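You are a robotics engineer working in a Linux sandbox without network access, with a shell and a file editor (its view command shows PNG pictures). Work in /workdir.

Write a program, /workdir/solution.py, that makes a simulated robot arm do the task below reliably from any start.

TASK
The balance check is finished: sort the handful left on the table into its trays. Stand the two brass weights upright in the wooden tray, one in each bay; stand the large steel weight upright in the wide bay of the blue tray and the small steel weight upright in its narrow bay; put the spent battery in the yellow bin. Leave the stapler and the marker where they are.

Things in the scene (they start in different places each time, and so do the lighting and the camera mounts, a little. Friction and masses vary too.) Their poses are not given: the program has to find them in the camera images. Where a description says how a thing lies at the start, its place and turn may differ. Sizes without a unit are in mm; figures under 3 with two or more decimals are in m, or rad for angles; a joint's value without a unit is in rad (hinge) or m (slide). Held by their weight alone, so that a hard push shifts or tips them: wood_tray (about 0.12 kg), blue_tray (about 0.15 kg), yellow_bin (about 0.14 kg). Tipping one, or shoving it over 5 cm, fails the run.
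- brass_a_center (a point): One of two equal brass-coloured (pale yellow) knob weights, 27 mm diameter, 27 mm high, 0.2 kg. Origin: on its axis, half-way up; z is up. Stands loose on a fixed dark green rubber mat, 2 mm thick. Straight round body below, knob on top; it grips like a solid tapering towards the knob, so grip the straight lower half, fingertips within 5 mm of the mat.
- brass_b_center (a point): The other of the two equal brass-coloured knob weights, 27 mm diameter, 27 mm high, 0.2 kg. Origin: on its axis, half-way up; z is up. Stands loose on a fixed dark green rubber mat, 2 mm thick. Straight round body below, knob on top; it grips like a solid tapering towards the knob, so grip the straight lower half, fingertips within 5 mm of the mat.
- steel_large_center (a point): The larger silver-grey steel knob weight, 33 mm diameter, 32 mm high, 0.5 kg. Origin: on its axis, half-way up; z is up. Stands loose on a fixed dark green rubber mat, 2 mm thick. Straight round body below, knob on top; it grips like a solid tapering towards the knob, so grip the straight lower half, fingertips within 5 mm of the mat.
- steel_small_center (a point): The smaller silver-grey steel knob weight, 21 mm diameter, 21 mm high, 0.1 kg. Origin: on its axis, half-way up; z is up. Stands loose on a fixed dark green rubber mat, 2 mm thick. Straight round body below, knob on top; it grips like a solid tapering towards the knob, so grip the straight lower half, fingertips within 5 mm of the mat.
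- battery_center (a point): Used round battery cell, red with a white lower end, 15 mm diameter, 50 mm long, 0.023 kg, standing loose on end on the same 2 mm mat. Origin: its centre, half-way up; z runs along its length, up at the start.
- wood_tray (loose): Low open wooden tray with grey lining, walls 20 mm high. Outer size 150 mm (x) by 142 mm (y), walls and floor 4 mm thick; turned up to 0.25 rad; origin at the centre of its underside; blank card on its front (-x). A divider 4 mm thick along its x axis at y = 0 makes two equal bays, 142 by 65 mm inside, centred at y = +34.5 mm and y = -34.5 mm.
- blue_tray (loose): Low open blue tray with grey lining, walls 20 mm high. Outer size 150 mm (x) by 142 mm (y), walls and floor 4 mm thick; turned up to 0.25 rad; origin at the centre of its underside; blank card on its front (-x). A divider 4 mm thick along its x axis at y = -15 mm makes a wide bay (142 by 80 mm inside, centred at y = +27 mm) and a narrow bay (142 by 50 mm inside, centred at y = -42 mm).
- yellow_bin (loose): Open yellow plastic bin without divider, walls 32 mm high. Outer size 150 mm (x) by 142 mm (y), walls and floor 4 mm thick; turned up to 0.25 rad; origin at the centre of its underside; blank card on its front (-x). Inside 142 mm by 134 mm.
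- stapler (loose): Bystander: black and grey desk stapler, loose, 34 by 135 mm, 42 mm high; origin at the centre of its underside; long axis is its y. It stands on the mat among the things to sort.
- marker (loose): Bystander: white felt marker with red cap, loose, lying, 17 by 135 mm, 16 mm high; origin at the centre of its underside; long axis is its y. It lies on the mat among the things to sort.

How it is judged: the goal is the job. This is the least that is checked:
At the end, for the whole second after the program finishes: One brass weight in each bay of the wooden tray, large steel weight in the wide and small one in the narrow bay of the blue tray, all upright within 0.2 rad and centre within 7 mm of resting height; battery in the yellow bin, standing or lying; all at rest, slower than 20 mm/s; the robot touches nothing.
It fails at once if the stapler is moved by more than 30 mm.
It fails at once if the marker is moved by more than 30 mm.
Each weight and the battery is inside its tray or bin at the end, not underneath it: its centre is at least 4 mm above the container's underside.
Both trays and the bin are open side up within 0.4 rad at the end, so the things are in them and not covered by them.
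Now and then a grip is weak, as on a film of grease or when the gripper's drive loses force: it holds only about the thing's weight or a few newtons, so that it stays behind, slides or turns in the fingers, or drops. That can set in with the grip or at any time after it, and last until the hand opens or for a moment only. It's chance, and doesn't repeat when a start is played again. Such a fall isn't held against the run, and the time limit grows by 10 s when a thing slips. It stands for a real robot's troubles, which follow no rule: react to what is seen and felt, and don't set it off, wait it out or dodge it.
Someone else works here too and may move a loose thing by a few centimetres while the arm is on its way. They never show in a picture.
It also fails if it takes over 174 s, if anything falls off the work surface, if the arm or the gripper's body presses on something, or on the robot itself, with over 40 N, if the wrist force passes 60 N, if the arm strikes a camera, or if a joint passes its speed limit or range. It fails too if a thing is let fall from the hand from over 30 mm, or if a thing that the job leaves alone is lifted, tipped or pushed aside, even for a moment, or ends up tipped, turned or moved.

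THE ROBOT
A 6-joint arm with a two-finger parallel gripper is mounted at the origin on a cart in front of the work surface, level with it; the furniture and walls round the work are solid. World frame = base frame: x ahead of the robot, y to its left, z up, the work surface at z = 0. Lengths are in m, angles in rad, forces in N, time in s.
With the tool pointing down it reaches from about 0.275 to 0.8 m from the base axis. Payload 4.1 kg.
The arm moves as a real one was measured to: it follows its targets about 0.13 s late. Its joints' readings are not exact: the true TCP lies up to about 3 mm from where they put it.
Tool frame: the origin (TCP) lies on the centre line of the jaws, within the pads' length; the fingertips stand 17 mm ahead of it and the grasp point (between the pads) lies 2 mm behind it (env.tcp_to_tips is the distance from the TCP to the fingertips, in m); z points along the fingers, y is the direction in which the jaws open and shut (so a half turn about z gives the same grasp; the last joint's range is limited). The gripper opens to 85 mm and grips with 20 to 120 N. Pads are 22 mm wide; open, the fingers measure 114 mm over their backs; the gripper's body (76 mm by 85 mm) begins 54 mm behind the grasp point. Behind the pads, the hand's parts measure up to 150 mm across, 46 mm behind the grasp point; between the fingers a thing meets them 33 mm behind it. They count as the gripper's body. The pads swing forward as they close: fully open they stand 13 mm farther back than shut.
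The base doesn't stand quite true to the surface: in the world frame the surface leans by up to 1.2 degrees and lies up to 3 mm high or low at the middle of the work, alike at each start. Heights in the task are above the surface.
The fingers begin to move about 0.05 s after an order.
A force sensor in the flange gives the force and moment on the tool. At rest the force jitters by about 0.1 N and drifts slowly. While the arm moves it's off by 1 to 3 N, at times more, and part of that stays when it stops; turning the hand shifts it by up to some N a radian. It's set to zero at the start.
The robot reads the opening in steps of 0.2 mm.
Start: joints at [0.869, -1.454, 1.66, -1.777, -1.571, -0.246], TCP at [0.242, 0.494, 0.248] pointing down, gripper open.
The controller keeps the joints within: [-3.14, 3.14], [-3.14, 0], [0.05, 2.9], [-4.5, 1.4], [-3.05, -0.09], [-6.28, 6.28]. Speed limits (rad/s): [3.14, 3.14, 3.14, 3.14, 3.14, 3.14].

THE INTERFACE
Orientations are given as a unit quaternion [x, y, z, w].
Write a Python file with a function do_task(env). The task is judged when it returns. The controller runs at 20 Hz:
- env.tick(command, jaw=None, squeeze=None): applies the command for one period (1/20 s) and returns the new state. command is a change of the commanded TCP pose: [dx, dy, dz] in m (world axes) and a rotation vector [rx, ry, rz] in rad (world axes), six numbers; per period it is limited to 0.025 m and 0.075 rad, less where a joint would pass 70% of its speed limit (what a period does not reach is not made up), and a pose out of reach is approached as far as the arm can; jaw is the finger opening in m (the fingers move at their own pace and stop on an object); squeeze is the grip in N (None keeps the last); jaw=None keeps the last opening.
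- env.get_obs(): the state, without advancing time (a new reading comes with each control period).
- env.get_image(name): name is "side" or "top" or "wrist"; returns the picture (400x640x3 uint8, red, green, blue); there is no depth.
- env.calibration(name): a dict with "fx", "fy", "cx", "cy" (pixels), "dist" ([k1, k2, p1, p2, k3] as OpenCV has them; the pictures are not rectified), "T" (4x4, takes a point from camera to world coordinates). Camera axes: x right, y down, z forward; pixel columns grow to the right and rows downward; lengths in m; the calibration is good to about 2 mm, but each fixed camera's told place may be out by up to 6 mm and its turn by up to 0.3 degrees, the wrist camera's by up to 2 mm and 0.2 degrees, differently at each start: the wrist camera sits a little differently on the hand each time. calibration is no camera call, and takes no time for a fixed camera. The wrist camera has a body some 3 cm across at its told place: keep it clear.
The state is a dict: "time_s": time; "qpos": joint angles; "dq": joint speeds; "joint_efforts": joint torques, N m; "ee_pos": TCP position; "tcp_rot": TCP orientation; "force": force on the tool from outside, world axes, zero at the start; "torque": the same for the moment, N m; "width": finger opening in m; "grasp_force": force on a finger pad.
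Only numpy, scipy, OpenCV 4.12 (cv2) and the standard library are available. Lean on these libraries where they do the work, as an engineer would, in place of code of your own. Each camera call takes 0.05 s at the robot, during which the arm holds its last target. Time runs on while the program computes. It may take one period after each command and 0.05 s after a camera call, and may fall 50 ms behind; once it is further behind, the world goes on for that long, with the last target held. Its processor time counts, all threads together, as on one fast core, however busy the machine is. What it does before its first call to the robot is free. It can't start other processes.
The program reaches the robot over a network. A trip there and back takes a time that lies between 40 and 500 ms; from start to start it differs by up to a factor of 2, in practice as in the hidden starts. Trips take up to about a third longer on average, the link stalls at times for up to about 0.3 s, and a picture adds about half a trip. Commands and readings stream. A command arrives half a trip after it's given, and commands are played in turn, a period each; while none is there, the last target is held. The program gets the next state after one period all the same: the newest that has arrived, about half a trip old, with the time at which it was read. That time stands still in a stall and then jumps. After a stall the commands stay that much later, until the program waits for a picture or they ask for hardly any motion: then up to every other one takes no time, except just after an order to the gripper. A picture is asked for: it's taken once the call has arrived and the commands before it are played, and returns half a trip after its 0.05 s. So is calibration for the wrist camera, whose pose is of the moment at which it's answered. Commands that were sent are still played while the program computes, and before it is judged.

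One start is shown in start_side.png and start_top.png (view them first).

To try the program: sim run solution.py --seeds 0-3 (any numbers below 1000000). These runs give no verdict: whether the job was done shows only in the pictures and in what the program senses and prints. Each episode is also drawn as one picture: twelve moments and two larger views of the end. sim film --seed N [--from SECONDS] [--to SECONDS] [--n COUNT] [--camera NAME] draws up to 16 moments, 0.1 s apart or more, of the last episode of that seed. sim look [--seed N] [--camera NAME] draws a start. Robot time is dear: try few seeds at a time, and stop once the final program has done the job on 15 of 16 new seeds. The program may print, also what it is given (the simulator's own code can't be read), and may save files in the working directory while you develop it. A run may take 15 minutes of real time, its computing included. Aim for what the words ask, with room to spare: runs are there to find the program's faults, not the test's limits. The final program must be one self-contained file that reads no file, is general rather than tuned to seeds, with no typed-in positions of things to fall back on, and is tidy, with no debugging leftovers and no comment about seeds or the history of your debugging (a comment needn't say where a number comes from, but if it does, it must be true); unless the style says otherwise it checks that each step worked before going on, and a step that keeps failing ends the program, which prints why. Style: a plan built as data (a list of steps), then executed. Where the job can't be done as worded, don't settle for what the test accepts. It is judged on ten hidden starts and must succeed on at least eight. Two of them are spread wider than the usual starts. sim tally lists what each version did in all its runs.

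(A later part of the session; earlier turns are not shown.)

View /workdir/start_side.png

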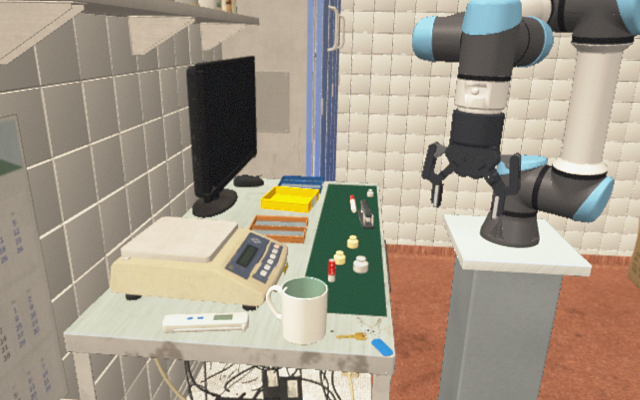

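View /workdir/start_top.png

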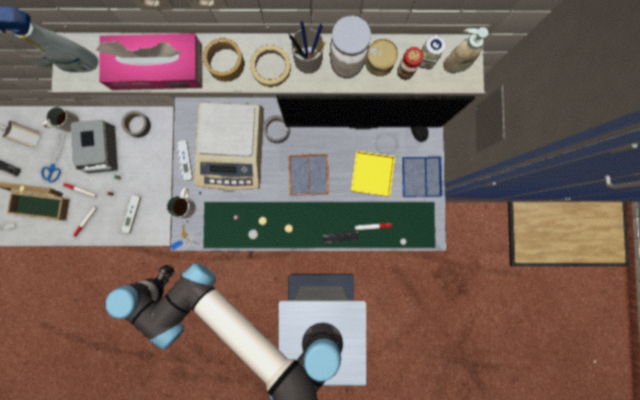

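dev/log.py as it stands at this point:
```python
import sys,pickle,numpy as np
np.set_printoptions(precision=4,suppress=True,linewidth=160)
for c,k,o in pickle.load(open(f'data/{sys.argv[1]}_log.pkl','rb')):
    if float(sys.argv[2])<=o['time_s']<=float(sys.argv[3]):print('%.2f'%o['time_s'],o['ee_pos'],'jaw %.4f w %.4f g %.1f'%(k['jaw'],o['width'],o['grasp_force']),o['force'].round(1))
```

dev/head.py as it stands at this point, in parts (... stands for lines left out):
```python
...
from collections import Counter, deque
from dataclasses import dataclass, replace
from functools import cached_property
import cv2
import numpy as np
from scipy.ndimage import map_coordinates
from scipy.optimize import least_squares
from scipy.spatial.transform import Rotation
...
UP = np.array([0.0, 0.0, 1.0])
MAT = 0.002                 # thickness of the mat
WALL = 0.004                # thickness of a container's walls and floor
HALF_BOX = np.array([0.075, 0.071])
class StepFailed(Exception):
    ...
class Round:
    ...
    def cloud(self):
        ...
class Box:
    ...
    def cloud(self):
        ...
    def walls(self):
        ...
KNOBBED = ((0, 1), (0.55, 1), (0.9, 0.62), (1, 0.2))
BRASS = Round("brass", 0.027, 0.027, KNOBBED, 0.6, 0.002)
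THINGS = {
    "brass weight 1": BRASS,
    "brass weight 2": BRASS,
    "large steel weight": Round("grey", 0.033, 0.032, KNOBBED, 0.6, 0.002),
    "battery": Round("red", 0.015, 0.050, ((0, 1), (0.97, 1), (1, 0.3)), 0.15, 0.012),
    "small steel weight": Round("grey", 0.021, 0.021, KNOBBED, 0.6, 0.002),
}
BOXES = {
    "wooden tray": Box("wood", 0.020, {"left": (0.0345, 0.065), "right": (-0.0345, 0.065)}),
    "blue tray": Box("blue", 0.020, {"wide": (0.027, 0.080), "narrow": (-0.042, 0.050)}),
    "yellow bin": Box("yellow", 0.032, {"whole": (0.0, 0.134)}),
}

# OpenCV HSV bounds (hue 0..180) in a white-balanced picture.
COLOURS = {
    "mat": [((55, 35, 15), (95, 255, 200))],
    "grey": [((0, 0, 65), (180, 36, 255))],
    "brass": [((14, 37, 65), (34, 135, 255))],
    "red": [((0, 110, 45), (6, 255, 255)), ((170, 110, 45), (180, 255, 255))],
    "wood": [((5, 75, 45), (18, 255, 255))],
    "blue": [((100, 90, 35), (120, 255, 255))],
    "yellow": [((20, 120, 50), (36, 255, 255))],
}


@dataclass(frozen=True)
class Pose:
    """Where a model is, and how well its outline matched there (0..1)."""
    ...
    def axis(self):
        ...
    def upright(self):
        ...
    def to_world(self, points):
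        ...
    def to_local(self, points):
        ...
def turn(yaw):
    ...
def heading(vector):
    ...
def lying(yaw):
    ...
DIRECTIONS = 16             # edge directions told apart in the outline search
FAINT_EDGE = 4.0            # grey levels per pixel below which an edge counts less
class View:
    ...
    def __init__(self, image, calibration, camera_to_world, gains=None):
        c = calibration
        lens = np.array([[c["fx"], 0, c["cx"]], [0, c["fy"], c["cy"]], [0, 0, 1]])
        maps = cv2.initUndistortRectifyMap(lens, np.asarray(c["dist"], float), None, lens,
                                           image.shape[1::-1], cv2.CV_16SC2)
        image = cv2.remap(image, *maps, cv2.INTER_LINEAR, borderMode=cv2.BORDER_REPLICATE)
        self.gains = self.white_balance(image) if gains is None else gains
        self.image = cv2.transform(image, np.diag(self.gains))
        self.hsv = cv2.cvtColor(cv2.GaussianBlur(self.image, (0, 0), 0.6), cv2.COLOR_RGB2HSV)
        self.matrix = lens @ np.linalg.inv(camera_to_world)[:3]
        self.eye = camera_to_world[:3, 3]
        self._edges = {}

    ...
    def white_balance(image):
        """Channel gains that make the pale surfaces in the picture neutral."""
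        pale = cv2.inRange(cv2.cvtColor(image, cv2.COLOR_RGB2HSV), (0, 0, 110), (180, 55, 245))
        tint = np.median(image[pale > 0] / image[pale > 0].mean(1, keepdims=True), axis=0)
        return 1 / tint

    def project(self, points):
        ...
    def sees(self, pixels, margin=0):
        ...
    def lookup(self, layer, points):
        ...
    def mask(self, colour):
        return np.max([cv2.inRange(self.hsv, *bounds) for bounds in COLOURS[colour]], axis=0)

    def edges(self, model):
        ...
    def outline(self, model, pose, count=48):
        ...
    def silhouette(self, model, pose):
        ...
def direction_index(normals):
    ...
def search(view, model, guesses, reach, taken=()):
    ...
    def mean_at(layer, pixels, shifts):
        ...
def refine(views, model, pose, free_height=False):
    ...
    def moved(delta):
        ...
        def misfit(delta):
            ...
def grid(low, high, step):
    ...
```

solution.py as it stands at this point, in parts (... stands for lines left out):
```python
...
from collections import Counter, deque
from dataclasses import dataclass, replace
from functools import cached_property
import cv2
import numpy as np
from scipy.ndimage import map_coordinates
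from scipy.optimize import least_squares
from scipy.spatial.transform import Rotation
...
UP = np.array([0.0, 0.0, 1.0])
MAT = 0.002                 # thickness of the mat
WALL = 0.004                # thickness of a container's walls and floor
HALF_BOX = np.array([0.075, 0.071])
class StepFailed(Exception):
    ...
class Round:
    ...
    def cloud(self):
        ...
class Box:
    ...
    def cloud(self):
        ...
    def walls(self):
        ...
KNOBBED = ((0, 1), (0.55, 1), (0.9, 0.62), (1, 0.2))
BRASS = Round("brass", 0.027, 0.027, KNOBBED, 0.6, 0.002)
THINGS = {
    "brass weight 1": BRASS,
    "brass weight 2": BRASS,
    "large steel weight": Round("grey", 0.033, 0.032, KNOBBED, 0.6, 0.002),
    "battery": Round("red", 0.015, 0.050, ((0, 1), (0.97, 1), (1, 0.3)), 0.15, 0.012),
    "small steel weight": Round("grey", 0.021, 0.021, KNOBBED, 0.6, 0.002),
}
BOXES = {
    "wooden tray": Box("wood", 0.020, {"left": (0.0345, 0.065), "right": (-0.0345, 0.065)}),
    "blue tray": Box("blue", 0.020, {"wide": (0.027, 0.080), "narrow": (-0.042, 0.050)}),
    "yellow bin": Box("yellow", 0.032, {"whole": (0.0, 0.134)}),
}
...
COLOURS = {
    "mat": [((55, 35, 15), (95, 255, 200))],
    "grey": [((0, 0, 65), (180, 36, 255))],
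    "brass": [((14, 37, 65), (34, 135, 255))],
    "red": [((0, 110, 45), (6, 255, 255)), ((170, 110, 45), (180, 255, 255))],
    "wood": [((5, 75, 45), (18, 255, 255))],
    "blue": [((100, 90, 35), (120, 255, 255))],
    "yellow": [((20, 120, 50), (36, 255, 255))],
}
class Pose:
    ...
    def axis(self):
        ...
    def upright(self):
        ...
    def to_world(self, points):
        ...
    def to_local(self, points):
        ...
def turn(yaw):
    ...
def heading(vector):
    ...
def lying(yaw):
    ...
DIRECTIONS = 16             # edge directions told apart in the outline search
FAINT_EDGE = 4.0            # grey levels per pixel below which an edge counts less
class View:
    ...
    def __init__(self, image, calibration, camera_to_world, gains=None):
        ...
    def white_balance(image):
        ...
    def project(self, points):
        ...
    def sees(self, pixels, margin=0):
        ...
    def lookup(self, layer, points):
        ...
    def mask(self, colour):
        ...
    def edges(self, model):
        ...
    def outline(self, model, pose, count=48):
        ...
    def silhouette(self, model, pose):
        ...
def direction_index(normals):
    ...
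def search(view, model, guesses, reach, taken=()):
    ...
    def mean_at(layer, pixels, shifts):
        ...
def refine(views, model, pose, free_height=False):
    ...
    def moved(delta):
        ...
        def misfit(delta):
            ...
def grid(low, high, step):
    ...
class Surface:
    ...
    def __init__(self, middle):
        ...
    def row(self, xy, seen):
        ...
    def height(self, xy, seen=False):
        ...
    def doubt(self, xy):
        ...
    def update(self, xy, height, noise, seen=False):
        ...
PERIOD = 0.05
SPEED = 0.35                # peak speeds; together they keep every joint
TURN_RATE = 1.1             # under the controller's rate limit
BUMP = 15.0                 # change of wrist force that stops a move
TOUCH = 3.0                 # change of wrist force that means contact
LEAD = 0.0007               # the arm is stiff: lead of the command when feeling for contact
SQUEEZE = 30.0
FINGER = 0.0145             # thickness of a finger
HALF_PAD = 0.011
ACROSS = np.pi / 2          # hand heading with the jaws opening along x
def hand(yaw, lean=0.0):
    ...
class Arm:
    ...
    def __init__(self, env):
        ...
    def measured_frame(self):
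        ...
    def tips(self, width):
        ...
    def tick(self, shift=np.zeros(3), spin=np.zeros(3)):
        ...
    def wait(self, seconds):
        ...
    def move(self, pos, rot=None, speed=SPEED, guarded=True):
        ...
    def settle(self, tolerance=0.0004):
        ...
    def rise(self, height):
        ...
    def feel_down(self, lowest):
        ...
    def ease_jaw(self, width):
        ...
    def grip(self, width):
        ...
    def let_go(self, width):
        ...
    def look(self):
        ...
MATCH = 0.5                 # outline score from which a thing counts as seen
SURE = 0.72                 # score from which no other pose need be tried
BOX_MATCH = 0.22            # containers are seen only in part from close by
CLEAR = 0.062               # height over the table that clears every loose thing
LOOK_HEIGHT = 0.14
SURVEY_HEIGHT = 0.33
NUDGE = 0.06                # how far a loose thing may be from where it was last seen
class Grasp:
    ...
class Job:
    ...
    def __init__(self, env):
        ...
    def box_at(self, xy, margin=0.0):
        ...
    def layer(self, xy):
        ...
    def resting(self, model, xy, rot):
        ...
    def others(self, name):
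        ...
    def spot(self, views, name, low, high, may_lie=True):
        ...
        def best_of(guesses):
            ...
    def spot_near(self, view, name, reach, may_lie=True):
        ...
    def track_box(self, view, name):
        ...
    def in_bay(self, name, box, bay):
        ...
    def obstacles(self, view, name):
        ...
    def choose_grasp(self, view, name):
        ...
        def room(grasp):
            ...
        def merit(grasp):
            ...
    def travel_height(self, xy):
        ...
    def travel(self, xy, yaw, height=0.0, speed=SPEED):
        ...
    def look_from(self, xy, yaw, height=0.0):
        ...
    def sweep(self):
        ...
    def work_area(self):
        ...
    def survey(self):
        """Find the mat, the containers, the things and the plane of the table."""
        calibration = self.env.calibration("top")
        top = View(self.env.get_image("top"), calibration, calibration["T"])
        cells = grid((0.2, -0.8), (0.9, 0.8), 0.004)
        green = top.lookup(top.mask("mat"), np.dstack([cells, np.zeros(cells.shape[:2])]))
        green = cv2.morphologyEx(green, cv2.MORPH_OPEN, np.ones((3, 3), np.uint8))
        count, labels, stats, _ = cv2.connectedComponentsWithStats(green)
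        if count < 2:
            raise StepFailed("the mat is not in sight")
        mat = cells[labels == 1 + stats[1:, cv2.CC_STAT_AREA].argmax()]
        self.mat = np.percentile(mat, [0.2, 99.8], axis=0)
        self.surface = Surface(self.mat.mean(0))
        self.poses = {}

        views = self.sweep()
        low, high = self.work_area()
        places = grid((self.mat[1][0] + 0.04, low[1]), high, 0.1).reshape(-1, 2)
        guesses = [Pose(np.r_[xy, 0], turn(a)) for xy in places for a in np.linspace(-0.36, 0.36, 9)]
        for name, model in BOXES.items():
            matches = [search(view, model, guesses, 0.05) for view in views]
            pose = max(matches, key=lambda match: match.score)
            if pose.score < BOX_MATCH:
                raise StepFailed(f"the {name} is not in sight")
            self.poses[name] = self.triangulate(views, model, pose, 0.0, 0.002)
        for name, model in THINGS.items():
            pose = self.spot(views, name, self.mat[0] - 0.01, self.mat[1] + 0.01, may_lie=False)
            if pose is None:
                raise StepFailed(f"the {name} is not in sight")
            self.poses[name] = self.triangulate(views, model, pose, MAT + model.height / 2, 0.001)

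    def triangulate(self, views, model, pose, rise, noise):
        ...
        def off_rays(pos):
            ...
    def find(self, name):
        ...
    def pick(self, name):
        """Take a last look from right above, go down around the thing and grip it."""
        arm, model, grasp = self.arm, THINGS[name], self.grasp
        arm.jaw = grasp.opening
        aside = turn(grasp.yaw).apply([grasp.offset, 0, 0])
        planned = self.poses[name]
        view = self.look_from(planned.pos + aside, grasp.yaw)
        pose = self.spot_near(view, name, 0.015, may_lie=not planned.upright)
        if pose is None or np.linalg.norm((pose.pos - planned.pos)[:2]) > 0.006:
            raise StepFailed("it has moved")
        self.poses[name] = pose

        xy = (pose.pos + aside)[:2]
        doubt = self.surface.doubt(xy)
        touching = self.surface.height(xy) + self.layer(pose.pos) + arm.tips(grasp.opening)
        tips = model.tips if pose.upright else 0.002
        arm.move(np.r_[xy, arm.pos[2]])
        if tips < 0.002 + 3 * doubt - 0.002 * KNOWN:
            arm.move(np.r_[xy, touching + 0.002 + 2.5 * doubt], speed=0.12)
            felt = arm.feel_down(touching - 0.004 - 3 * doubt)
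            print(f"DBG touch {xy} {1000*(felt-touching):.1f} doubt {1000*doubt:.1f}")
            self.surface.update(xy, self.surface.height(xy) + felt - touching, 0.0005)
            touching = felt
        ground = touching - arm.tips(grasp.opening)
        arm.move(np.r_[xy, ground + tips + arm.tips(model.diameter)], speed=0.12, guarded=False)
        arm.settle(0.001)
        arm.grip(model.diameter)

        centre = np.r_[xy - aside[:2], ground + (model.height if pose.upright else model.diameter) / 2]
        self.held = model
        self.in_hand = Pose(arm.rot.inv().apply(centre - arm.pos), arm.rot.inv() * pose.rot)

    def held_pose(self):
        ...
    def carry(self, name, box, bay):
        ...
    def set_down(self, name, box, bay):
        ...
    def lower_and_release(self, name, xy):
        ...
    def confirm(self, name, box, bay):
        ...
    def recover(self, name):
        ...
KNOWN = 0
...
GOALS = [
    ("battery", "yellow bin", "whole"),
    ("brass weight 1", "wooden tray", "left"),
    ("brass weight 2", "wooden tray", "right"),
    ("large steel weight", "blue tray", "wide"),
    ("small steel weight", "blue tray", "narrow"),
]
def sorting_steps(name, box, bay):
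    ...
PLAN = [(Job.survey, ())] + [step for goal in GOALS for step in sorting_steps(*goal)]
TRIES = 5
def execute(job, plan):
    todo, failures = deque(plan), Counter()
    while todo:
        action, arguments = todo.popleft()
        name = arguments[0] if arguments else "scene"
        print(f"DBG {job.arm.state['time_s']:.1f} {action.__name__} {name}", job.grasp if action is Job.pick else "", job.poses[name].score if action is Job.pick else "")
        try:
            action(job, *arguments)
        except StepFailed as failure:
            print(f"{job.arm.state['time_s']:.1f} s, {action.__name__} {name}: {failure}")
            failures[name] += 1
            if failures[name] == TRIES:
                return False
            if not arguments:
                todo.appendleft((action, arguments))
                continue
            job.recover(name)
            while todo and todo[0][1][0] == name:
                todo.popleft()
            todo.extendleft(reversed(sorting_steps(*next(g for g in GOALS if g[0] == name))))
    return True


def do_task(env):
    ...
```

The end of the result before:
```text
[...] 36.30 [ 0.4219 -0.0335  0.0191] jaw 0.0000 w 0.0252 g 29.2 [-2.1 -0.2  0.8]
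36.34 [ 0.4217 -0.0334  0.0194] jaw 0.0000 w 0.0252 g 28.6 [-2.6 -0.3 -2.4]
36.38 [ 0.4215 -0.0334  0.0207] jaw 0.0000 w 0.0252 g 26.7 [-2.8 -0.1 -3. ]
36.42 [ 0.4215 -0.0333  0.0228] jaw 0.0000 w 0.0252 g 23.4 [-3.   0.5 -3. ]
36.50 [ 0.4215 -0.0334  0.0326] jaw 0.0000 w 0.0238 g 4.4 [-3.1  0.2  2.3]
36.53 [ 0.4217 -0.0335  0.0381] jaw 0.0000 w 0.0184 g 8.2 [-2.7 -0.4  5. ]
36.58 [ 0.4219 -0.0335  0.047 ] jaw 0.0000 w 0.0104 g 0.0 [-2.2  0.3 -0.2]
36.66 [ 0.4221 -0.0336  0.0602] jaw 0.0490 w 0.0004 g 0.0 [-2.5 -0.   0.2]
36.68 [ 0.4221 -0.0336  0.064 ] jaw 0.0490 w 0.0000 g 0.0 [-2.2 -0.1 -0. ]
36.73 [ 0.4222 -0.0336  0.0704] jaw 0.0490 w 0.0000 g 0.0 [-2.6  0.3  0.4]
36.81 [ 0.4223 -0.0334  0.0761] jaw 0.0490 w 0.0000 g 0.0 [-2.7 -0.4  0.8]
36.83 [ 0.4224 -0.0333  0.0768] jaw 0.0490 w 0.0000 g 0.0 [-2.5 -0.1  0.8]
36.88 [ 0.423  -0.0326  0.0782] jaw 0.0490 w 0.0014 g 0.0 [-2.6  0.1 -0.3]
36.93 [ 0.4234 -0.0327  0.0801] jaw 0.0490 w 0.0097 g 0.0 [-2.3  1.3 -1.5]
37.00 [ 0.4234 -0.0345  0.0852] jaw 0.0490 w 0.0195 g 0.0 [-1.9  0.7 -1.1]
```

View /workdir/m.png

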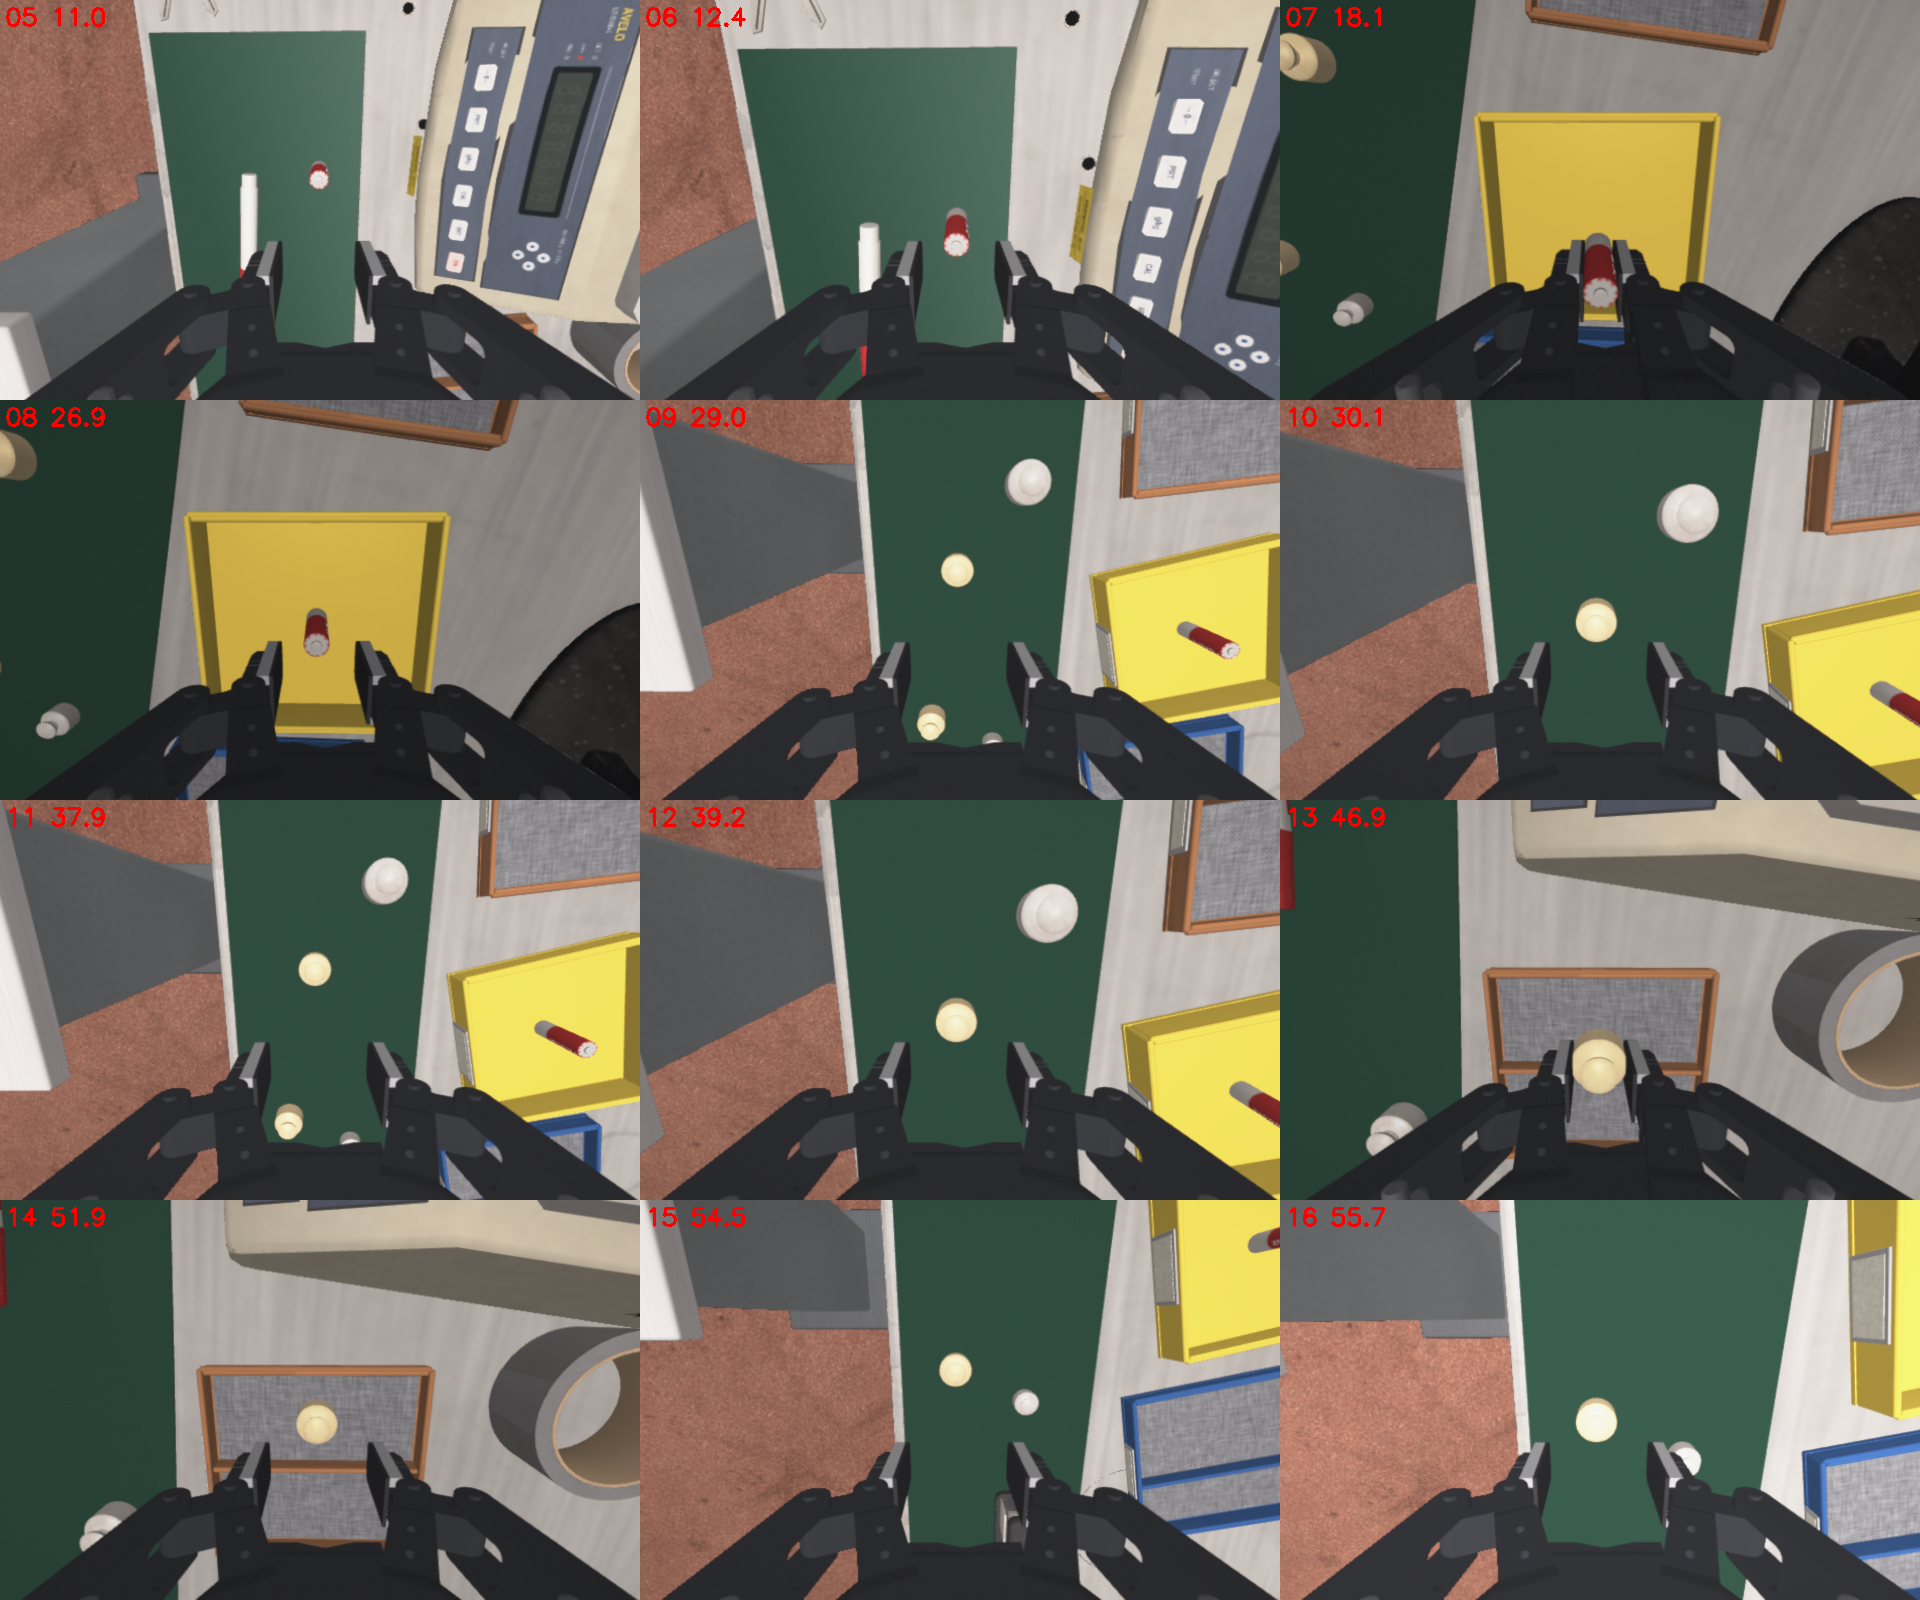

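```bash
cd /workdir; cat > dev/t4.py <<'E'
import sys,pickle;sys.path.insert(0,'.')
from solution import *
for n,u,v in ((16,316,220),(16,410,262),(15,315,170),(15,386,203),(10,316,220),(10,408,112),(14,316,222),(7,25,55),(7,72,308)):
    t,im,c,T,g=pickle.load(open(f'data/1722a641_{n:02d}.pkl','rb'));V=View(im,c,T,g)
    print(n,im[v,u],V.hsv[v,u],im[v-12,u],V.hsv[v-12,u],im[v+9,u],V.hsv[v+9,u],g)
E
python3 dev/t4.py
```

```text
16 [247 247 242] [ 97  13 251] [247 247 237] [ 84  10 248] [247 247 231] [ 63  10 248] [0.96296296 1.00343643 1.03743316]
16 [247 246 245] [103  16 254] [245 242 240] [102  13 248] [189 180 175] [110   4 181] [0.96296296 1.00343643 1.03743316]
15 [247 243 215] [ 38  23 244] [246 240 206] [ 34  29 241] [243 231 187] [ 29  44 234] [0.96296296 1.00343643 1.03743316]
15 [240 235 231] [100  10 239] [160 152 147] [ 15   3 158] [220 213 204] [ 60   1 212] [0.96296296 1.00343643 1.03743316]
10 [247 244 218] [ 41  21 245] [245 238 202] [ 33  31 239] [245 237 198] [ 32  35 238] [0.96296296 1.00343643 1.03743316]
10 [231 225 219] [ 96   6 227] [230 224 218] [ 98   5 225] [220 213 203] [ 50   4 214] [0.96296296 1.00343643 1.03743316]
14 [242 233 190] [ 31  40 234] [235 221 176] [ 27  49 226] [235 218 170] [ 26  56 226] [0.96296296 1.00343643 1.03743316]
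7 [213 189 144] [ 21  69 206] [199 175 134] [ 21  70 194] [193 170 131] [ 21  69 191] [0.96296296 1.00343643 1.03743316]
7 [180 175 170] [ 30   2 166] [105 100  96] [ 0  0 96] [128 122 117] [ 10   5 140] [0.96296296 1.00343643 1.03743316]
```

```bash
cd /workdir; python3 - <<'E'
s=open('dev/head.py').read()
s=s.replace("""        self.image = cv2.transform(image""","""        self.glare = cv2.inRange(image, (228, 228, 175), (255, 255, 255))
        self.image = cv2.transform(image""")
s=s.replace("(0, 0, 110), (180, 55, 245)","(0, 0, 100), (180, 55, 228)")
s=s.replace("""        return np.max([cv2.inRange(self.hsv, *bounds) for bounds in COLOURS[colour]], axis=0)
""","""        \"\"\"Pixels of a colour; washed-out highlights may be either metal.\"\"\"
        mask = np.max([cv2.inRange(self.hsv, *bounds) for bounds in COLOURS[colour]], axis=0)
        return mask | self.glare if colour in ("brass", "grey") else mask
""")
s=s.replace('((14, 37, 65), (34, 135, 255))','((14, 28, 65), (38, 135, 255))').replace("(20, 120, 50)","(20, 100, 50)").replace("(0, 0, 65), (180, 36, 255)","(0, 0, 55), (180, 32, 255)")
open('dev/head.py','w').write(s)
s=open('dev/tail.py').read()
a=s.index("        if tips < 0.002 + 3");b=s.index("        arm.settle(0.001)\n        arm.grip")
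s=s[:a]+"""        feel = tips < 0.003 + 3 * doubt
        if feel:
            arm.move(np.r_[xy, touching + 0.0015 + 2.5 * doubt], speed=0.12)
            felt = arm.feel_down(touching - 0.004 - 3 * doubt)
            print(f"DBG touch {xy} {1000*(felt-touching):.1f} doubt {1000*doubt:.1f}")
            self.surface.update(xy, self.surface.height(xy) + felt - touching, 0.0005)
            touching = felt
        ground = touching - arm.tips(grasp.opening)
        arm.move(np.r_[xy, ground + tips + arm.tips(model.diameter)], speed=0.12, guarded=not feel)
"""+s[b:]
s=s.replace("KNOWN = 0\n","")
s=s.replace('''job.grasp if action is Job.pick else "", job.poses[name].score if action is Job.pick else "")''','''np.round([job.grasp.yaw,job.grasp.opening,job.grasp.offset,job.poses[name].score,job.poses[name].axis[2]],3) if action is Job.pick else "") if action is Job.pick else 0''')
s=s.replace("""model.height / 2, 0.001)
""","""model.height / 2, 0.001)
        print("DBG survey", np.round([p.score for p in self.poses.values()], 2), self.surface.state)
""")
open('dev/tail.py','w').write(s)
E
cat > dev/go.sh <<'E'
cd /workdir; cat dev/head.py dev/tail.py > dev/full.py; cat dev/full.py dev/wrap.py > dev/run.py; sim run dev/run.py --seeds $1 | sed 's/DBG //'
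E
bash dev/go.sh 0-3
```

```text
seed 0: stopped at 75.35 s: the force at the wrist passed 60 N (75.35 s, 1.11 s of it while the program computed)
  peaks (forces smoothed over 0.04 s; joint_speed as a share of its limit): {'wrist_N': 65.92, 'joint_speed': 0.27}
  printed:
    rec 1722a641
    survey [0.66 0.49 0.58 0.89 0.9  0.88 0.77 0.86] [-0.0004  0.0233 -0.0059 -0.0001]
    11.1 pick battery [1.571 0.037 0.    0.69  1.   ]
    inhand 0.629248321056366 0.013961999999999999 0.013961999999999999
    box 0.47565358877182007 [0.0007 0.0004 0.0004]
    place [ 0.6288 -0.0886] -2.2 doubt 2.1
    confirm 0.6890522837638855 [0.0002 0.0005 0.0285]
    29.0 pick brass weight 1 [1.571 0.049 0.    0.923 1.   ]
    touch [ 0.4218 -0.0334] -0.0 doubt 1.3
    inhand 0.7579247951507568 0.025238999999999998 0.025238999999999998
    box 0.4547385573387146 [ 0.0033 -0.0017 -0.0012]
    place [0.6209 0.1376] 0.7 doubt 0.8
    confirm 0.8181372284889221 [0.0007 0.0344 0.0175]
    46.3 pick brass weight 2 [1.571 0.049 0.    0.919 1.   ]
    touch [ 0.3956 -0.1863] -0.4 doubt 0.6
    inhand 0.7505718469619751 0.024880999999999997 0.024880999999999997
    box 0.6036764979362488 [-0.0006  0.0015  0.0004]
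    place [0.6278 0.0706] 0.1 doubt 0.6
    confirm 0.818709135055542 [ 0.0006 -0.0344  0.0178]
    62.0 pick large steel weight [1.571 0.055 0.    0.887 1.   ]
    touch [0.4772 0.0358] 0.2 doubt 0.4
    inhand 0.6819444298744202 0.031325 0.031504
    box 0.41168299317359924 [ 0.002  -0.0017  0.0004]
    74.1 s, set_down large steel weight: the arm did not reach its target
    end 75.2167
seed 1: stopped at 30.89 s: the force at the wrist passed 60 N (30.89 s, 1.03 s of it while the program computed)
  peaks (forces smoothed over 0.04 s; joint_speed as a share of its limit): {'wrist_N': 66.26, 'joint_speed': 0.22}
  printed:
    rec 1720718d
    survey [0.6  0.66 0.47 0.9  0.87 0.91 0.73 0.86] [-0.0007  0.0201 -0.0063 -0.0002]
    11.0 pick battery [1.571 0.037 0.    0.633 1.   ]
    inhand 0.6163398623466492 0.014499 0.013961999999999999
    box 0.5033497214317322 [-0.0019 -0.0011  0.0003]
    29.7 s, set_down battery: felt nothing where the surface should be
    end 30.8
seed 2: stopped at 78.63 s: the force at the wrist passed 60 N (78.63 s, 1.03 s of it while the program computed)
  peaks (forces smoothed over 0.04 s; joint_speed as a share of its limit): {'wrist_N': 62.25, 'joint_speed': 0.32}; upsets: ['brass_a was moved 19 mm at 17.2 s']
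  printed:
    rec 16473376
    survey [0.71 0.67 0.86 0.89 0.85 0.87 0.7  0.85] [-0.0016  0.0264 -0.0075 -0.0004]
    11.3 pick battery [1.571 0.037 0.    0.772 1.   ]
    inhand 0.6694444417953491 0.013961999999999999 0.013961999999999999
    box 0.5910947918891907 [0.0018 0.0015 0.0004]
    place [ 0.6068 -0.1031] -4.0 doubt 2.2
    confirm 0.6909313797950745 [0.0001 0.0011 0.0279]
    29.7 pick brass weight 1 [2.618 0.049 0.    0.877 1.   ]
    touch [ 0.484  -0.0804] 1.3 doubt 1.1
    inhand 0.7615196108818054 0.025238999999999998 0.025418
    box 0.4541666805744171 [0.0056 0.0001 0.0035]
    place [ 0.6005 -0.3389] 0.1 doubt 0.8
    confirm 0.7791666388511658 [0.0005 0.0349 0.0174]
    47.2 pick brass weight 2 [1.571 0.049 0.    0.898 1.   ]
    touch [0.4748 0.1136] 1.5 doubt 0.6
    inhand 0.7407679557800293 0.02506 0.02506
    box 0.6242647171020508 [-0.0003  0.0016 -0.0007]
    place [ 0.597  -0.4062] 0.2 doubt 0.7
    confirm 0.7960784435272217 [ 0.0006 -0.034   0.0177]
    62.8 pick large steel weight [1.571 0.055 0.    0.881 1.   ]
    touch [ 0.4204 -0.3863] -1.0 doubt 0.8
    inhand 0.738071858882904 0.031325 0.031325
    box 0.5640522837638855 [ 0.0029 -0.0007 -0.0018]
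    77.1 s, set_down large steel weight: the arm did not reach its target
    end 78.4917
seed 3: ran (104.57 s, 1.93 s of it while the program computed)
  peaks (forces smoothed over 0.04 s; joint_speed as a share of its limit): {'wrist_N': 12.31, 'joint_speed': 0.35}; upsets: ['brass_a was moved 25 mm at 8.7 s']
  printed:
    rec 17313d2b
    survey [0.47 0.55 0.63 0.88 0.88 0.85 0.78 0.88] [-0.0003  0.0194 -0.0025 -0.0001]
    10.7 pick battery [2.356 0.037 0.    0.665 1.   ]
    inhand 0.5516340136528015 0.013782999999999998 0.013782999999999998
    box 0.6014705896377563 [-0.      0.0014 -0.001 ]
    place [0.6317 0.1071] 0.2 doubt 2.1
    confirm 0.6573529243469238 [ 0.     -0.0004  0.029 ]
    28.4 pick brass weight 1 [1.571 0.049 0.    0.923 1.   ]
    29.7 s, pick brass weight 1: it has moved
    31.8 pick brass weight 1 [1.571 0.049 0.    0.907 1.   ]
    touch [ 0.478  -0.3401] -1.3 doubt 1.3
    inhand 0.7580065727233887 0.02506 0.02506
    box 0.39362746477127075 [-0.0005 -0.0013  0.0002]
    place [ 0.669  -0.0545] -0.7 doubt 0.8
    confirm 0.805065393447876 [0.0003 0.0348 0.0173]
    50.2 pick brass weight 2 [1.571 0.049 0.    0.9   1.   ]
    touch [ 0.4078 -0.2449] -0.3 doubt 0.6
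    inhand 0.7598039507865906 0.025238999999999998 0.025238999999999998
    box 0.6285948157310486 [-0.0002  0.0017 -0.0001]
    place [ 0.662  -0.1215] -0.4 doubt 0.6
    confirm 0.8258169889450073 [ 0.0003 -0.0341  0.0174]
    67.3 pick large steel weight [1.571 0.055 0.    0.842 1.   ]
    touch [0.4171 0.3847] -0.0 doubt 0.9
    inhand 0.7616012692451477 0.031504 0.031504
    box 0.4735293984413147 [-0.     -0.0008 -0.0007]
    place [ 0.6144 -0.3027] 0.2 doubt 0.4
    confirm 0.783088207244873 [0.     0.0272 0.0199]
    87.0 pick small steel weight [1.571 0.043 0.    0.892 1.   ]
    touch [0.4759 0.2384] -0.4 doubt 0.3
    inhand 0.6955065727233887 0.018795 0.018973999999999998
    box 0.6480392217636108 [-0.0007  0.0017  0.0001]
    place [ 0.6252 -0.3691] -0.0 doubt 0.4
    confirm 0.7595587968826294 [ 0.0003 -0.0418  0.0147]
    True
    end 103.05
seed 0 drawn, picture: /workdir/pics/film_8_0.png
seed 1 drawn, picture: /workdir/pics/film_8_1.png
seed 2 drawn, picture: /workdir/pics/film_8_2.png
seed 3 drawn, picture: /workdir/pics/film_8_3.png
4 run
```

```bash
cd /workdir; python3 dev/log.py 1722a641 68.5 76 | awk 'NR%3==0'; echo; python3 dev/log.py 1720718d 13 31 | awk 'NR%8==0';echo;  python3 dev/log.py 16473376 72 79 | awk 'NR%4==0'; python3 - <<'E'
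import pickle,glob,cv2,numpy as np
o=[]
for tag,t0,t1 in (('1722a641',68,72),('1720718d',15,22),('16473376',69,76),('17313d2b',74,81)):
    for f in sorted(glob.glob(f'data/{tag}_[0-9]*.pkl')):
        t,im,*_=pickle.load(open(f,'rb'))
        if t0<t<t1:o.append(cv2.resize(im[190:340,245:395,::-1],None,fx=3,fy=3,interpolation=cv2.INTER_CUBIC))
cv2.imwrite('m.png',np.hstack(o))
E
```

View /workdir/m.png

```text
68.62 [ 0.4996 -0.0053  0.0796] jaw 0.0000 w 0.0313 g 30.3 [-2.5  0.9 -5.7]
68.74 [ 0.5105 -0.0253  0.0799] jaw 0.0000 w 0.0313 g 30.3 [-1.8  1.3 -5.6]
68.89 [ 0.5264 -0.0543  0.0804] jaw 0.0000 w 0.0313 g 30.3 [-3.8  0.9 -6. ]
69.08 [ 0.5475 -0.093   0.0811] jaw 0.0000 w 0.0313 g 30.3 [-3.8  0.5 -5.2]
69.20 [ 0.5622 -0.1199  0.0815] jaw 0.0000 w 0.0313 g 30.3 [-3.2 -0.2 -5.5]
69.34 [ 0.5783 -0.1496  0.082 ] jaw 0.0000 w 0.0313 g 30.3 [-3.7 -0.1 -5.6]
69.52 [ 0.5965 -0.1831  0.0825] jaw 0.0000 w 0.0313 g 30.3 [-3.1 -0.1 -5.7]
69.67 [ 0.6095 -0.2072  0.0828] jaw 0.0000 w 0.0313 g 30.3 [-2.7 -0.2 -5.4]
69.79 [ 0.6179 -0.2227  0.083 ] jaw 0.0000 w 0.0313 g 30.3 [-3.  -0.3 -5.5]
69.96 [ 0.6247 -0.2354  0.0832] jaw 0.0000 w 0.0313 g 30.3 [-3.1 -0.5 -6. ]
70.11 [ 0.6264 -0.2384  0.0832] jaw 0.0000 w 0.0313 g 30.3 [-3.2  0.1 -6. ]
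70.67 [ 0.6266 -0.2387  0.0833] jaw 0.0000 w 0.0313 g 30.3 [-3.6 -0.2 -5.7]
70.82 [ 0.6266 -0.2387  0.0833] jaw 0.0000 w 0.0313 g 30.3 [-3.5 -0.1 -5.8]
70.97 [ 0.6276 -0.2395  0.0833] jaw 0.0000 w 0.0313 g 30.3 [-3.7 -0.3 -5.9]
71.10 [ 0.6285 -0.2403  0.082 ] jaw 0.0000 w 0.0313 g 30.3 [-3.6 -0.1 -5.2]
71.28 [ 0.6287 -0.2404  0.0737] jaw 0.0000 w 0.0313 g 30.3 [-3.7  0.  -5.1]
71.42 [ 0.6287 -0.2404  0.062 ] jaw 0.0000 w 0.0313 g 30.3 [-2.8 -0.  -4.8]
71.58 [ 0.6286 -0.2404  0.0475] jaw 0.0000 w 0.0313 g 30.3 [-4.  -0.7 -5.8]
71.71 [ 0.6286 -0.2404  0.0375] jaw 0.0000 w 0.0313 g 30.3 [-3.1 -0.7 -5.9]
71.86 [ 0.6285 -0.2403  0.0306] jaw 0.0000 w 0.0313 g 30.3 [-3.5 -0.5 -5.9]
72.00 [ 0.6285 -0.2404  0.0293] jaw 0.0000 w 0.0313 g 30.3 [-3.5 -0.6 -5.5]
72.16 [ 0.6286 -0.2404  0.0292] jaw 0.0000 w 0.0313 g 30.3 [-3.5 -0.6 -5.3]
72.32 [ 0.6286 -0.2404  0.0292] jaw 0.0000 w 0.0313 g 30.3 [-3.5 -0.4 -5.2]
72.43 [ 0.6286 -0.2404  0.0292] jaw 0.0000 w 0.0313 g 30.3 [-3.4 -0.4 -5.3]
72.60 [ 0.6286 -0.2404  0.0292] jaw 0.0000 w 0.0313 g 30.3 [-3.4 -0.6 -5.2]
72.77 [ 0.6286 -0.2404  0.0292] jaw 0.0000 w 0.0313 g 30.3 [-3.4 -0.4 -5.2]
72.91 [ 0.6286 -0.2404  0.0292] jaw 0.0000 w 0.0313 g 30.3 [-3.5 -0.6 -5.3]
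73.06 [ 0.6286 -0.2404  0.0292] jaw 0.0000 w 0.0313 g 30.3 [-3.4 -0.5 -5.2]
73.21 [ 0.6286 -0.2404  0.0292] jaw 0.0000 w 0.0313 g 30.3 [-3.5 -0.5 -5.2]
73.37 [ 0.6286 -0.2404  0.0292] jaw 0.0000 w 0.0313 g 30.3 [-3.3 -0.6 -5.3]
73.50 [ 0.6286 -0.2404  0.0292] jaw 0.0000 w 0.0313 g 30.3 [-3.4 -0.6 -5.2]
73.67 [ 0.6286 -0.2404  0.0292] jaw 0.0000 w 0.0313 g 30.3 [-3.4 -0.5 -5.3]
73.80 [ 0.6286 -0.2404  0.0292] jaw 0.0000 w 0.0313 g 30.3 [-3.7 -0.5 -5.3]
73.97 [ 0.6286 -0.2404  0.0292] jaw 0.0000 w 0.0313 g 30.3 [-3.6 -0.7 -5.4]
74.12 [ 0.6286 -0.2404  0.0292] jaw 0.0000 w 0.0313 g 30.3 [-3.3 -0.5 -5.2]
74.26 [ 0.6286 -0.2404  0.0292] jaw 0.0000 w 0.0313 g 30.3 [-3.3 -0.7 -5.4]
74.38 [ 0.6284 -0.24    0.0292] jaw 0.0000 w 0.0313 g 30.3 [-3.2 -1.6 -5.4]
74.54 [ 0.6233 -0.2309  0.0292] jaw 0.0000 w 0.0313 g 30.3 [-3.1 -1.8 -5.2]
74.72 [ 0.615  -0.2154  0.0293] jaw 0.0000 w 0.0313 g 30.3 [-1.7 -3.1 -5.9]
74.82 [ 0.6069 -0.2008  0.0293] jaw 0.0000 w 0.0313 g 30.3 [-3.2 -2.5 -5.9]
75.02 [ 0.5798 -0.1507  0.0294] jaw 0.0000 w 0.0313 g 30.3 [-3.2 -2.  -6.2]
75.13 [ 0.5611 -0.1164  0.0296] jaw 0.0000 w 0.0313 g 30.2 [-2.6 -2.8 -6.4]

13.38 [0.4656 0.4112 0.0288] jaw 0.0259 w 0.0371 g 0.0 [1.2 1.7 0.5]
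13.79 [0.4657 0.4112 0.0288] jaw 0.0000 w 0.0156 g 0.1 [1.4 1.5 0.3]
14.18 [0.4656 0.4112 0.0288] jaw 0.0000 w 0.0145 g 3.7 [1.2 1.6 0.3]
14.58 [0.4658 0.4113 0.0687] jaw 0.0000 w 0.0145 g 3.4 [ 0.8  2.  -0.1]
14.96 [0.4682 0.4049 0.0888] jaw 0.0000 w 0.0145 g 3.4 [ 0.8  1.6 -0.4]
15.39 [0.4864 0.3597 0.0895] jaw 0.0000 w 0.0145 g 3.4 [1.2 1.8 0.1]
15.80 [0.5157 0.287  0.0906] jaw 0.0000 w 0.0145 g 3.4 [ 1.2  1.9 -0.9]
16.18 [0.5492 0.2037 0.0917] jaw 0.0000 w 0.0145 g 3.4 [ 0.2  2.4 -0.1]
16.58 [0.5857 0.1127 0.0931] jaw 0.0000 w 0.0145 g 3.4 [ 0.9  1.6 -0.5]
16.99 [0.6198 0.0275 0.0943] jaw 0.0000 w 0.0145 g 3.4 [0.9 1.7 0.3]
17.40 [ 0.6457 -0.0373  0.0953] jaw 0.0000 w 0.0145 g 3.4 [ 1.2  1.  -0.5]
17.77 [ 0.6578 -0.0677  0.0956] jaw 0.0000 w 0.0145 g 3.4 [ 0.9  1.6 -0.1]
18.48 [ 0.6591 -0.071   0.0957] jaw 0.0000 w 0.0145 g 3.4 [ 1.2  1.9 -0.1]
18.90 [ 0.6573 -0.0721  0.0839] jaw 0.0000 w 0.0145 g 3.4 [1.3 1.1 0.8]
19.30 [ 0.6572 -0.072   0.0506] jaw 0.0000 w 0.0145 g 3.4 [ 1.3  1.4 -0.7]
19.65 [ 0.6572 -0.072   0.0451] jaw 0.0000 w 0.0145 g 3.4 [1.3 1.4 0. ]
20.09 [ 0.6572 -0.072   0.0443] jaw 0.0000 w 0.0145 g 3.4 [ 1.3  1.4 -0.1]
20.48 [ 0.6572 -0.072   0.0435] jaw 0.0000 w 0.0145 g 3.4 [ 1.3  1.4 -0.2]
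20.88 [ 0.6572 -0.072   0.0426] jaw 0.0000 w 0.0145 g 3.4 [1.1 1.1 0.1]
21.30 [ 0.6572 -0.072   0.0418] jaw 0.0000 w 0.0145 g 3.4 [1.3 1.4 0.1]
21.68 [ 0.6572 -0.072   0.041 ] jaw 0.0000 w 0.0145 g 3.4 [1.4 1.5 0.4]
22.09 [ 0.6572 -0.072   0.0401] jaw 0.0000 w 0.0145 g 3.4 [1.2 1.6 0.2]
22.48 [ 0.6572 -0.072   0.0393] jaw 0.0000 w 0.0145 g 3.4 [1.5 1.5 0.2]
22.89 [ 0.6572 -0.072   0.0385] jaw 0.0000 w 0.0145 g 3.4 [1.5 1.9 0.3]
23.30 [ 0.6572 -0.0721  0.0377] jaw 0.0000 w 0.0145 g 3.4 [1.3 1.9 0.4]
23.69 [ 0.6572 -0.072   0.0369] jaw 0.0000 w 0.0145 g 3.4 [1.4 1.8 0.2]
24.10 [ 0.6572 -0.072   0.036 ] jaw 0.0000 w 0.0145 g 3.4 [1.1 1.4 0.2]
24.49 [ 0.6572 -0.072   0.0352] jaw 0.0000 w 0.0145 g 3.4 [1.2 1.8 0.6]
24.89 [ 0.6572 -0.072   0.0344] jaw 0.0000 w 0.0145 g 3.4 [1.  1.5 0.7]
25.27 [ 0.6572 -0.0721  0.0337] jaw 0.0000 w 0.0145 g 3.4 [1.3 1.5 0.9]
25.69 [ 0.6572 -0.072   0.0329] jaw 0.0000 w 0.0145 g 3.4 [1.4 1.8 0.6]
26.10 [ 0.6572 -0.072   0.0321] jaw 0.0000 w 0.0145 g 3.4 [1.2 1.5 0.6]
26.50 [ 0.6572 -0.0721  0.0313] jaw 0.0000 w 0.0145 g 3.4 [1.1 1.6 0.4]
26.80 [ 0.6572 -0.0721  0.0307] jaw 0.0000 w 0.0145 g 3.4 [1.  1.3 0.8]
27.28 [ 0.6572 -0.0721  0.0298] jaw 0.0000 w 0.0145 g 3.4 [1.1 1.3 0.4]
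27.68 [ 0.6572 -0.0721  0.0291] jaw 0.0000 w 0.0145 g 3.4 [1.2 1.3 0.5]
28.09 [ 0.6572 -0.072   0.0283] jaw 0.0000 w 0.0145 g 3.4 [1.2 1.6 0.7]
28.49 [ 0.6572 -0.0721  0.0275] jaw 0.0000 w 0.0145 g 3.4 [1.3 1.3 0.7]
28.85 [ 0.6572 -0.0721  0.0268] jaw 0.0000 w 0.0145 g 3.4 [1.3 1.5 0.4]
29.29 [ 0.6572 -0.072   0.026 ] jaw 0.0000 w 0.0145 g 3.4 [1.1 1.5 0.5]
29.69 [ 0.6572 -0.072   0.0252] jaw 0.0000 w 0.0145 g 3.4 [1.3 1.7 0.5]
30.09 [ 0.6559 -0.0689  0.0245] jaw 0.0000 w 0.0145 g 3.4 [1.5 0.9 0.1]
30.46 [ 0.6368 -0.0202  0.0245] jaw 0.0000 w 0.0145 g 3.3 [ 1.9  0.4 -0.7]

72.14 [0.5665 0.0138 0.0801] jaw 0.0000 w 0.0313 g 30.2 [ 0.6  0.3 -4. ]
72.33 [0.5802 0.0515 0.0802] jaw 0.0000 w 0.0313 g 30.2 [ 0.4  0.  -4.4]
72.55 [0.5937 0.0886 0.0802] jaw 0.0000 w 0.0313 g 30.2 [-0.2  1.  -5.2]
72.75 [0.6038 0.1164 0.0802] jaw 0.0000 w 0.0313 g 30.2 [-0.1  0.2 -4.9]
72.96 [0.6114 0.1374 0.0803] jaw 0.0000 w 0.0313 g 30.2 [ 0.5  0.8 -5. ]
73.16 [0.6154 0.1485 0.0802] jaw 0.0000 w 0.0313 g 30.2 [ 0.4  0.5 -4.9]
73.65 [0.6164 0.151  0.0802] jaw 0.0000 w 0.0313 g 30.2 [-0.1  0.2 -5.1]
73.84 [0.6164 0.151  0.0803] jaw 0.0000 w 0.0313 g 30.2 [-0.   0.4 -5. ]
74.03 [0.6185 0.1505 0.0801] jaw 0.0000 w 0.0313 g 30.2 [ 0.4  0.4 -4.3]
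74.21 [0.6193 0.1504 0.0747] jaw 0.0000 w 0.0313 g 30.2 [ 0.   0.8 -4.5]
74.45 [0.6194 0.1503 0.0565] jaw 0.0000 w 0.0313 g 30.2 [ 0.3  0.5 -4.2]
74.64 [0.6193 0.1503 0.0393] jaw 0.0000 w 0.0313 g 30.2 [ 0.5  1.  -4.9]
74.81 [0.6192 0.1503 0.0288] jaw 0.0000 w 0.0313 g 30.2 [ 0.3  0.8 -5.5]
75.01 [0.6192 0.1503 0.0259] jaw 0.0000 w 0.0313 g 30.2 [ 0.   0.5 -4.7]
75.24 [0.6193 0.1503 0.0259] jaw 0.0000 w 0.0313 g 30.2 [ 0.1  0.5 -4.5]
75.45 [0.6193 0.1503 0.0259] jaw 0.0000 w 0.0313 g 30.2 [ 0.1  0.3 -4.6]
75.64 [0.6193 0.1503 0.0259] jaw 0.0000 w 0.0313 g 30.2 [ 0.1  0.5 -4.4]
75.83 [0.6193 0.1503 0.0259] jaw 0.0000 w 0.0313 g 30.2 [ 0.1  0.5 -4.4]
76.05 [0.6193 0.1503 0.0259] jaw 0.0000 w 0.0313 g 30.2 [ 0.   0.3 -4.7]
76.23 [0.6193 0.1503 0.0259] jaw 0.0000 w 0.0313 g 30.2 [ 0.   0.6 -4.4]
76.46 [0.6193 0.1503 0.0259] jaw 0.0000 w 0.0313 g 30.2 [ 0.2  0.4 -4.6]
76.65 [0.6193 0.1503 0.0259] jaw 0.0000 w 0.0313 g 30.2 [ 0.1  0.5 -4.5]
76.83 [0.6193 0.1503 0.0258] jaw 0.0000 w 0.0313 g 30.2 [ 0.2  0.5 -4.4]
77.04 [0.6193 0.1503 0.0259] jaw 0.0000 w 0.0313 g 30.2 [ 0.2  0.5 -4.6]
77.26 [0.6193 0.1503 0.0259] jaw 0.0000 w 0.0313 g 30.2 [ 0.2  0.3 -4.4]
77.45 [0.6189 0.1494 0.0259] jaw 0.0000 w 0.0313 g 30.2 [ 0.8  1.4 -4.7]
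77.60 [0.616  0.1415 0.0259] jaw 0.0000 w 0.0313 g 30.2 [ 1.   1.6 -5.4]
77.83 [0.6047 0.1106 0.0259] jaw 0.0000 w 0.0313 g 30.2 [ 1.   2.  -5.4]
78.04 [0.5886 0.0669 0.0259] jaw 0.0000 w 0.0313 g 30.2 [ 1.5  2.  -5.5]
78.16 [0.5778 0.0373 0.026 ] jaw 0.0000 w 0.0313 g 30.2 [ 0.9  1.6 -4. ]
78.43 [ 0.5512 -0.0347  0.026 ] jaw 0.0000 w 0.0311 g 39.2 [ 6.3  2.7 -5.7]
```

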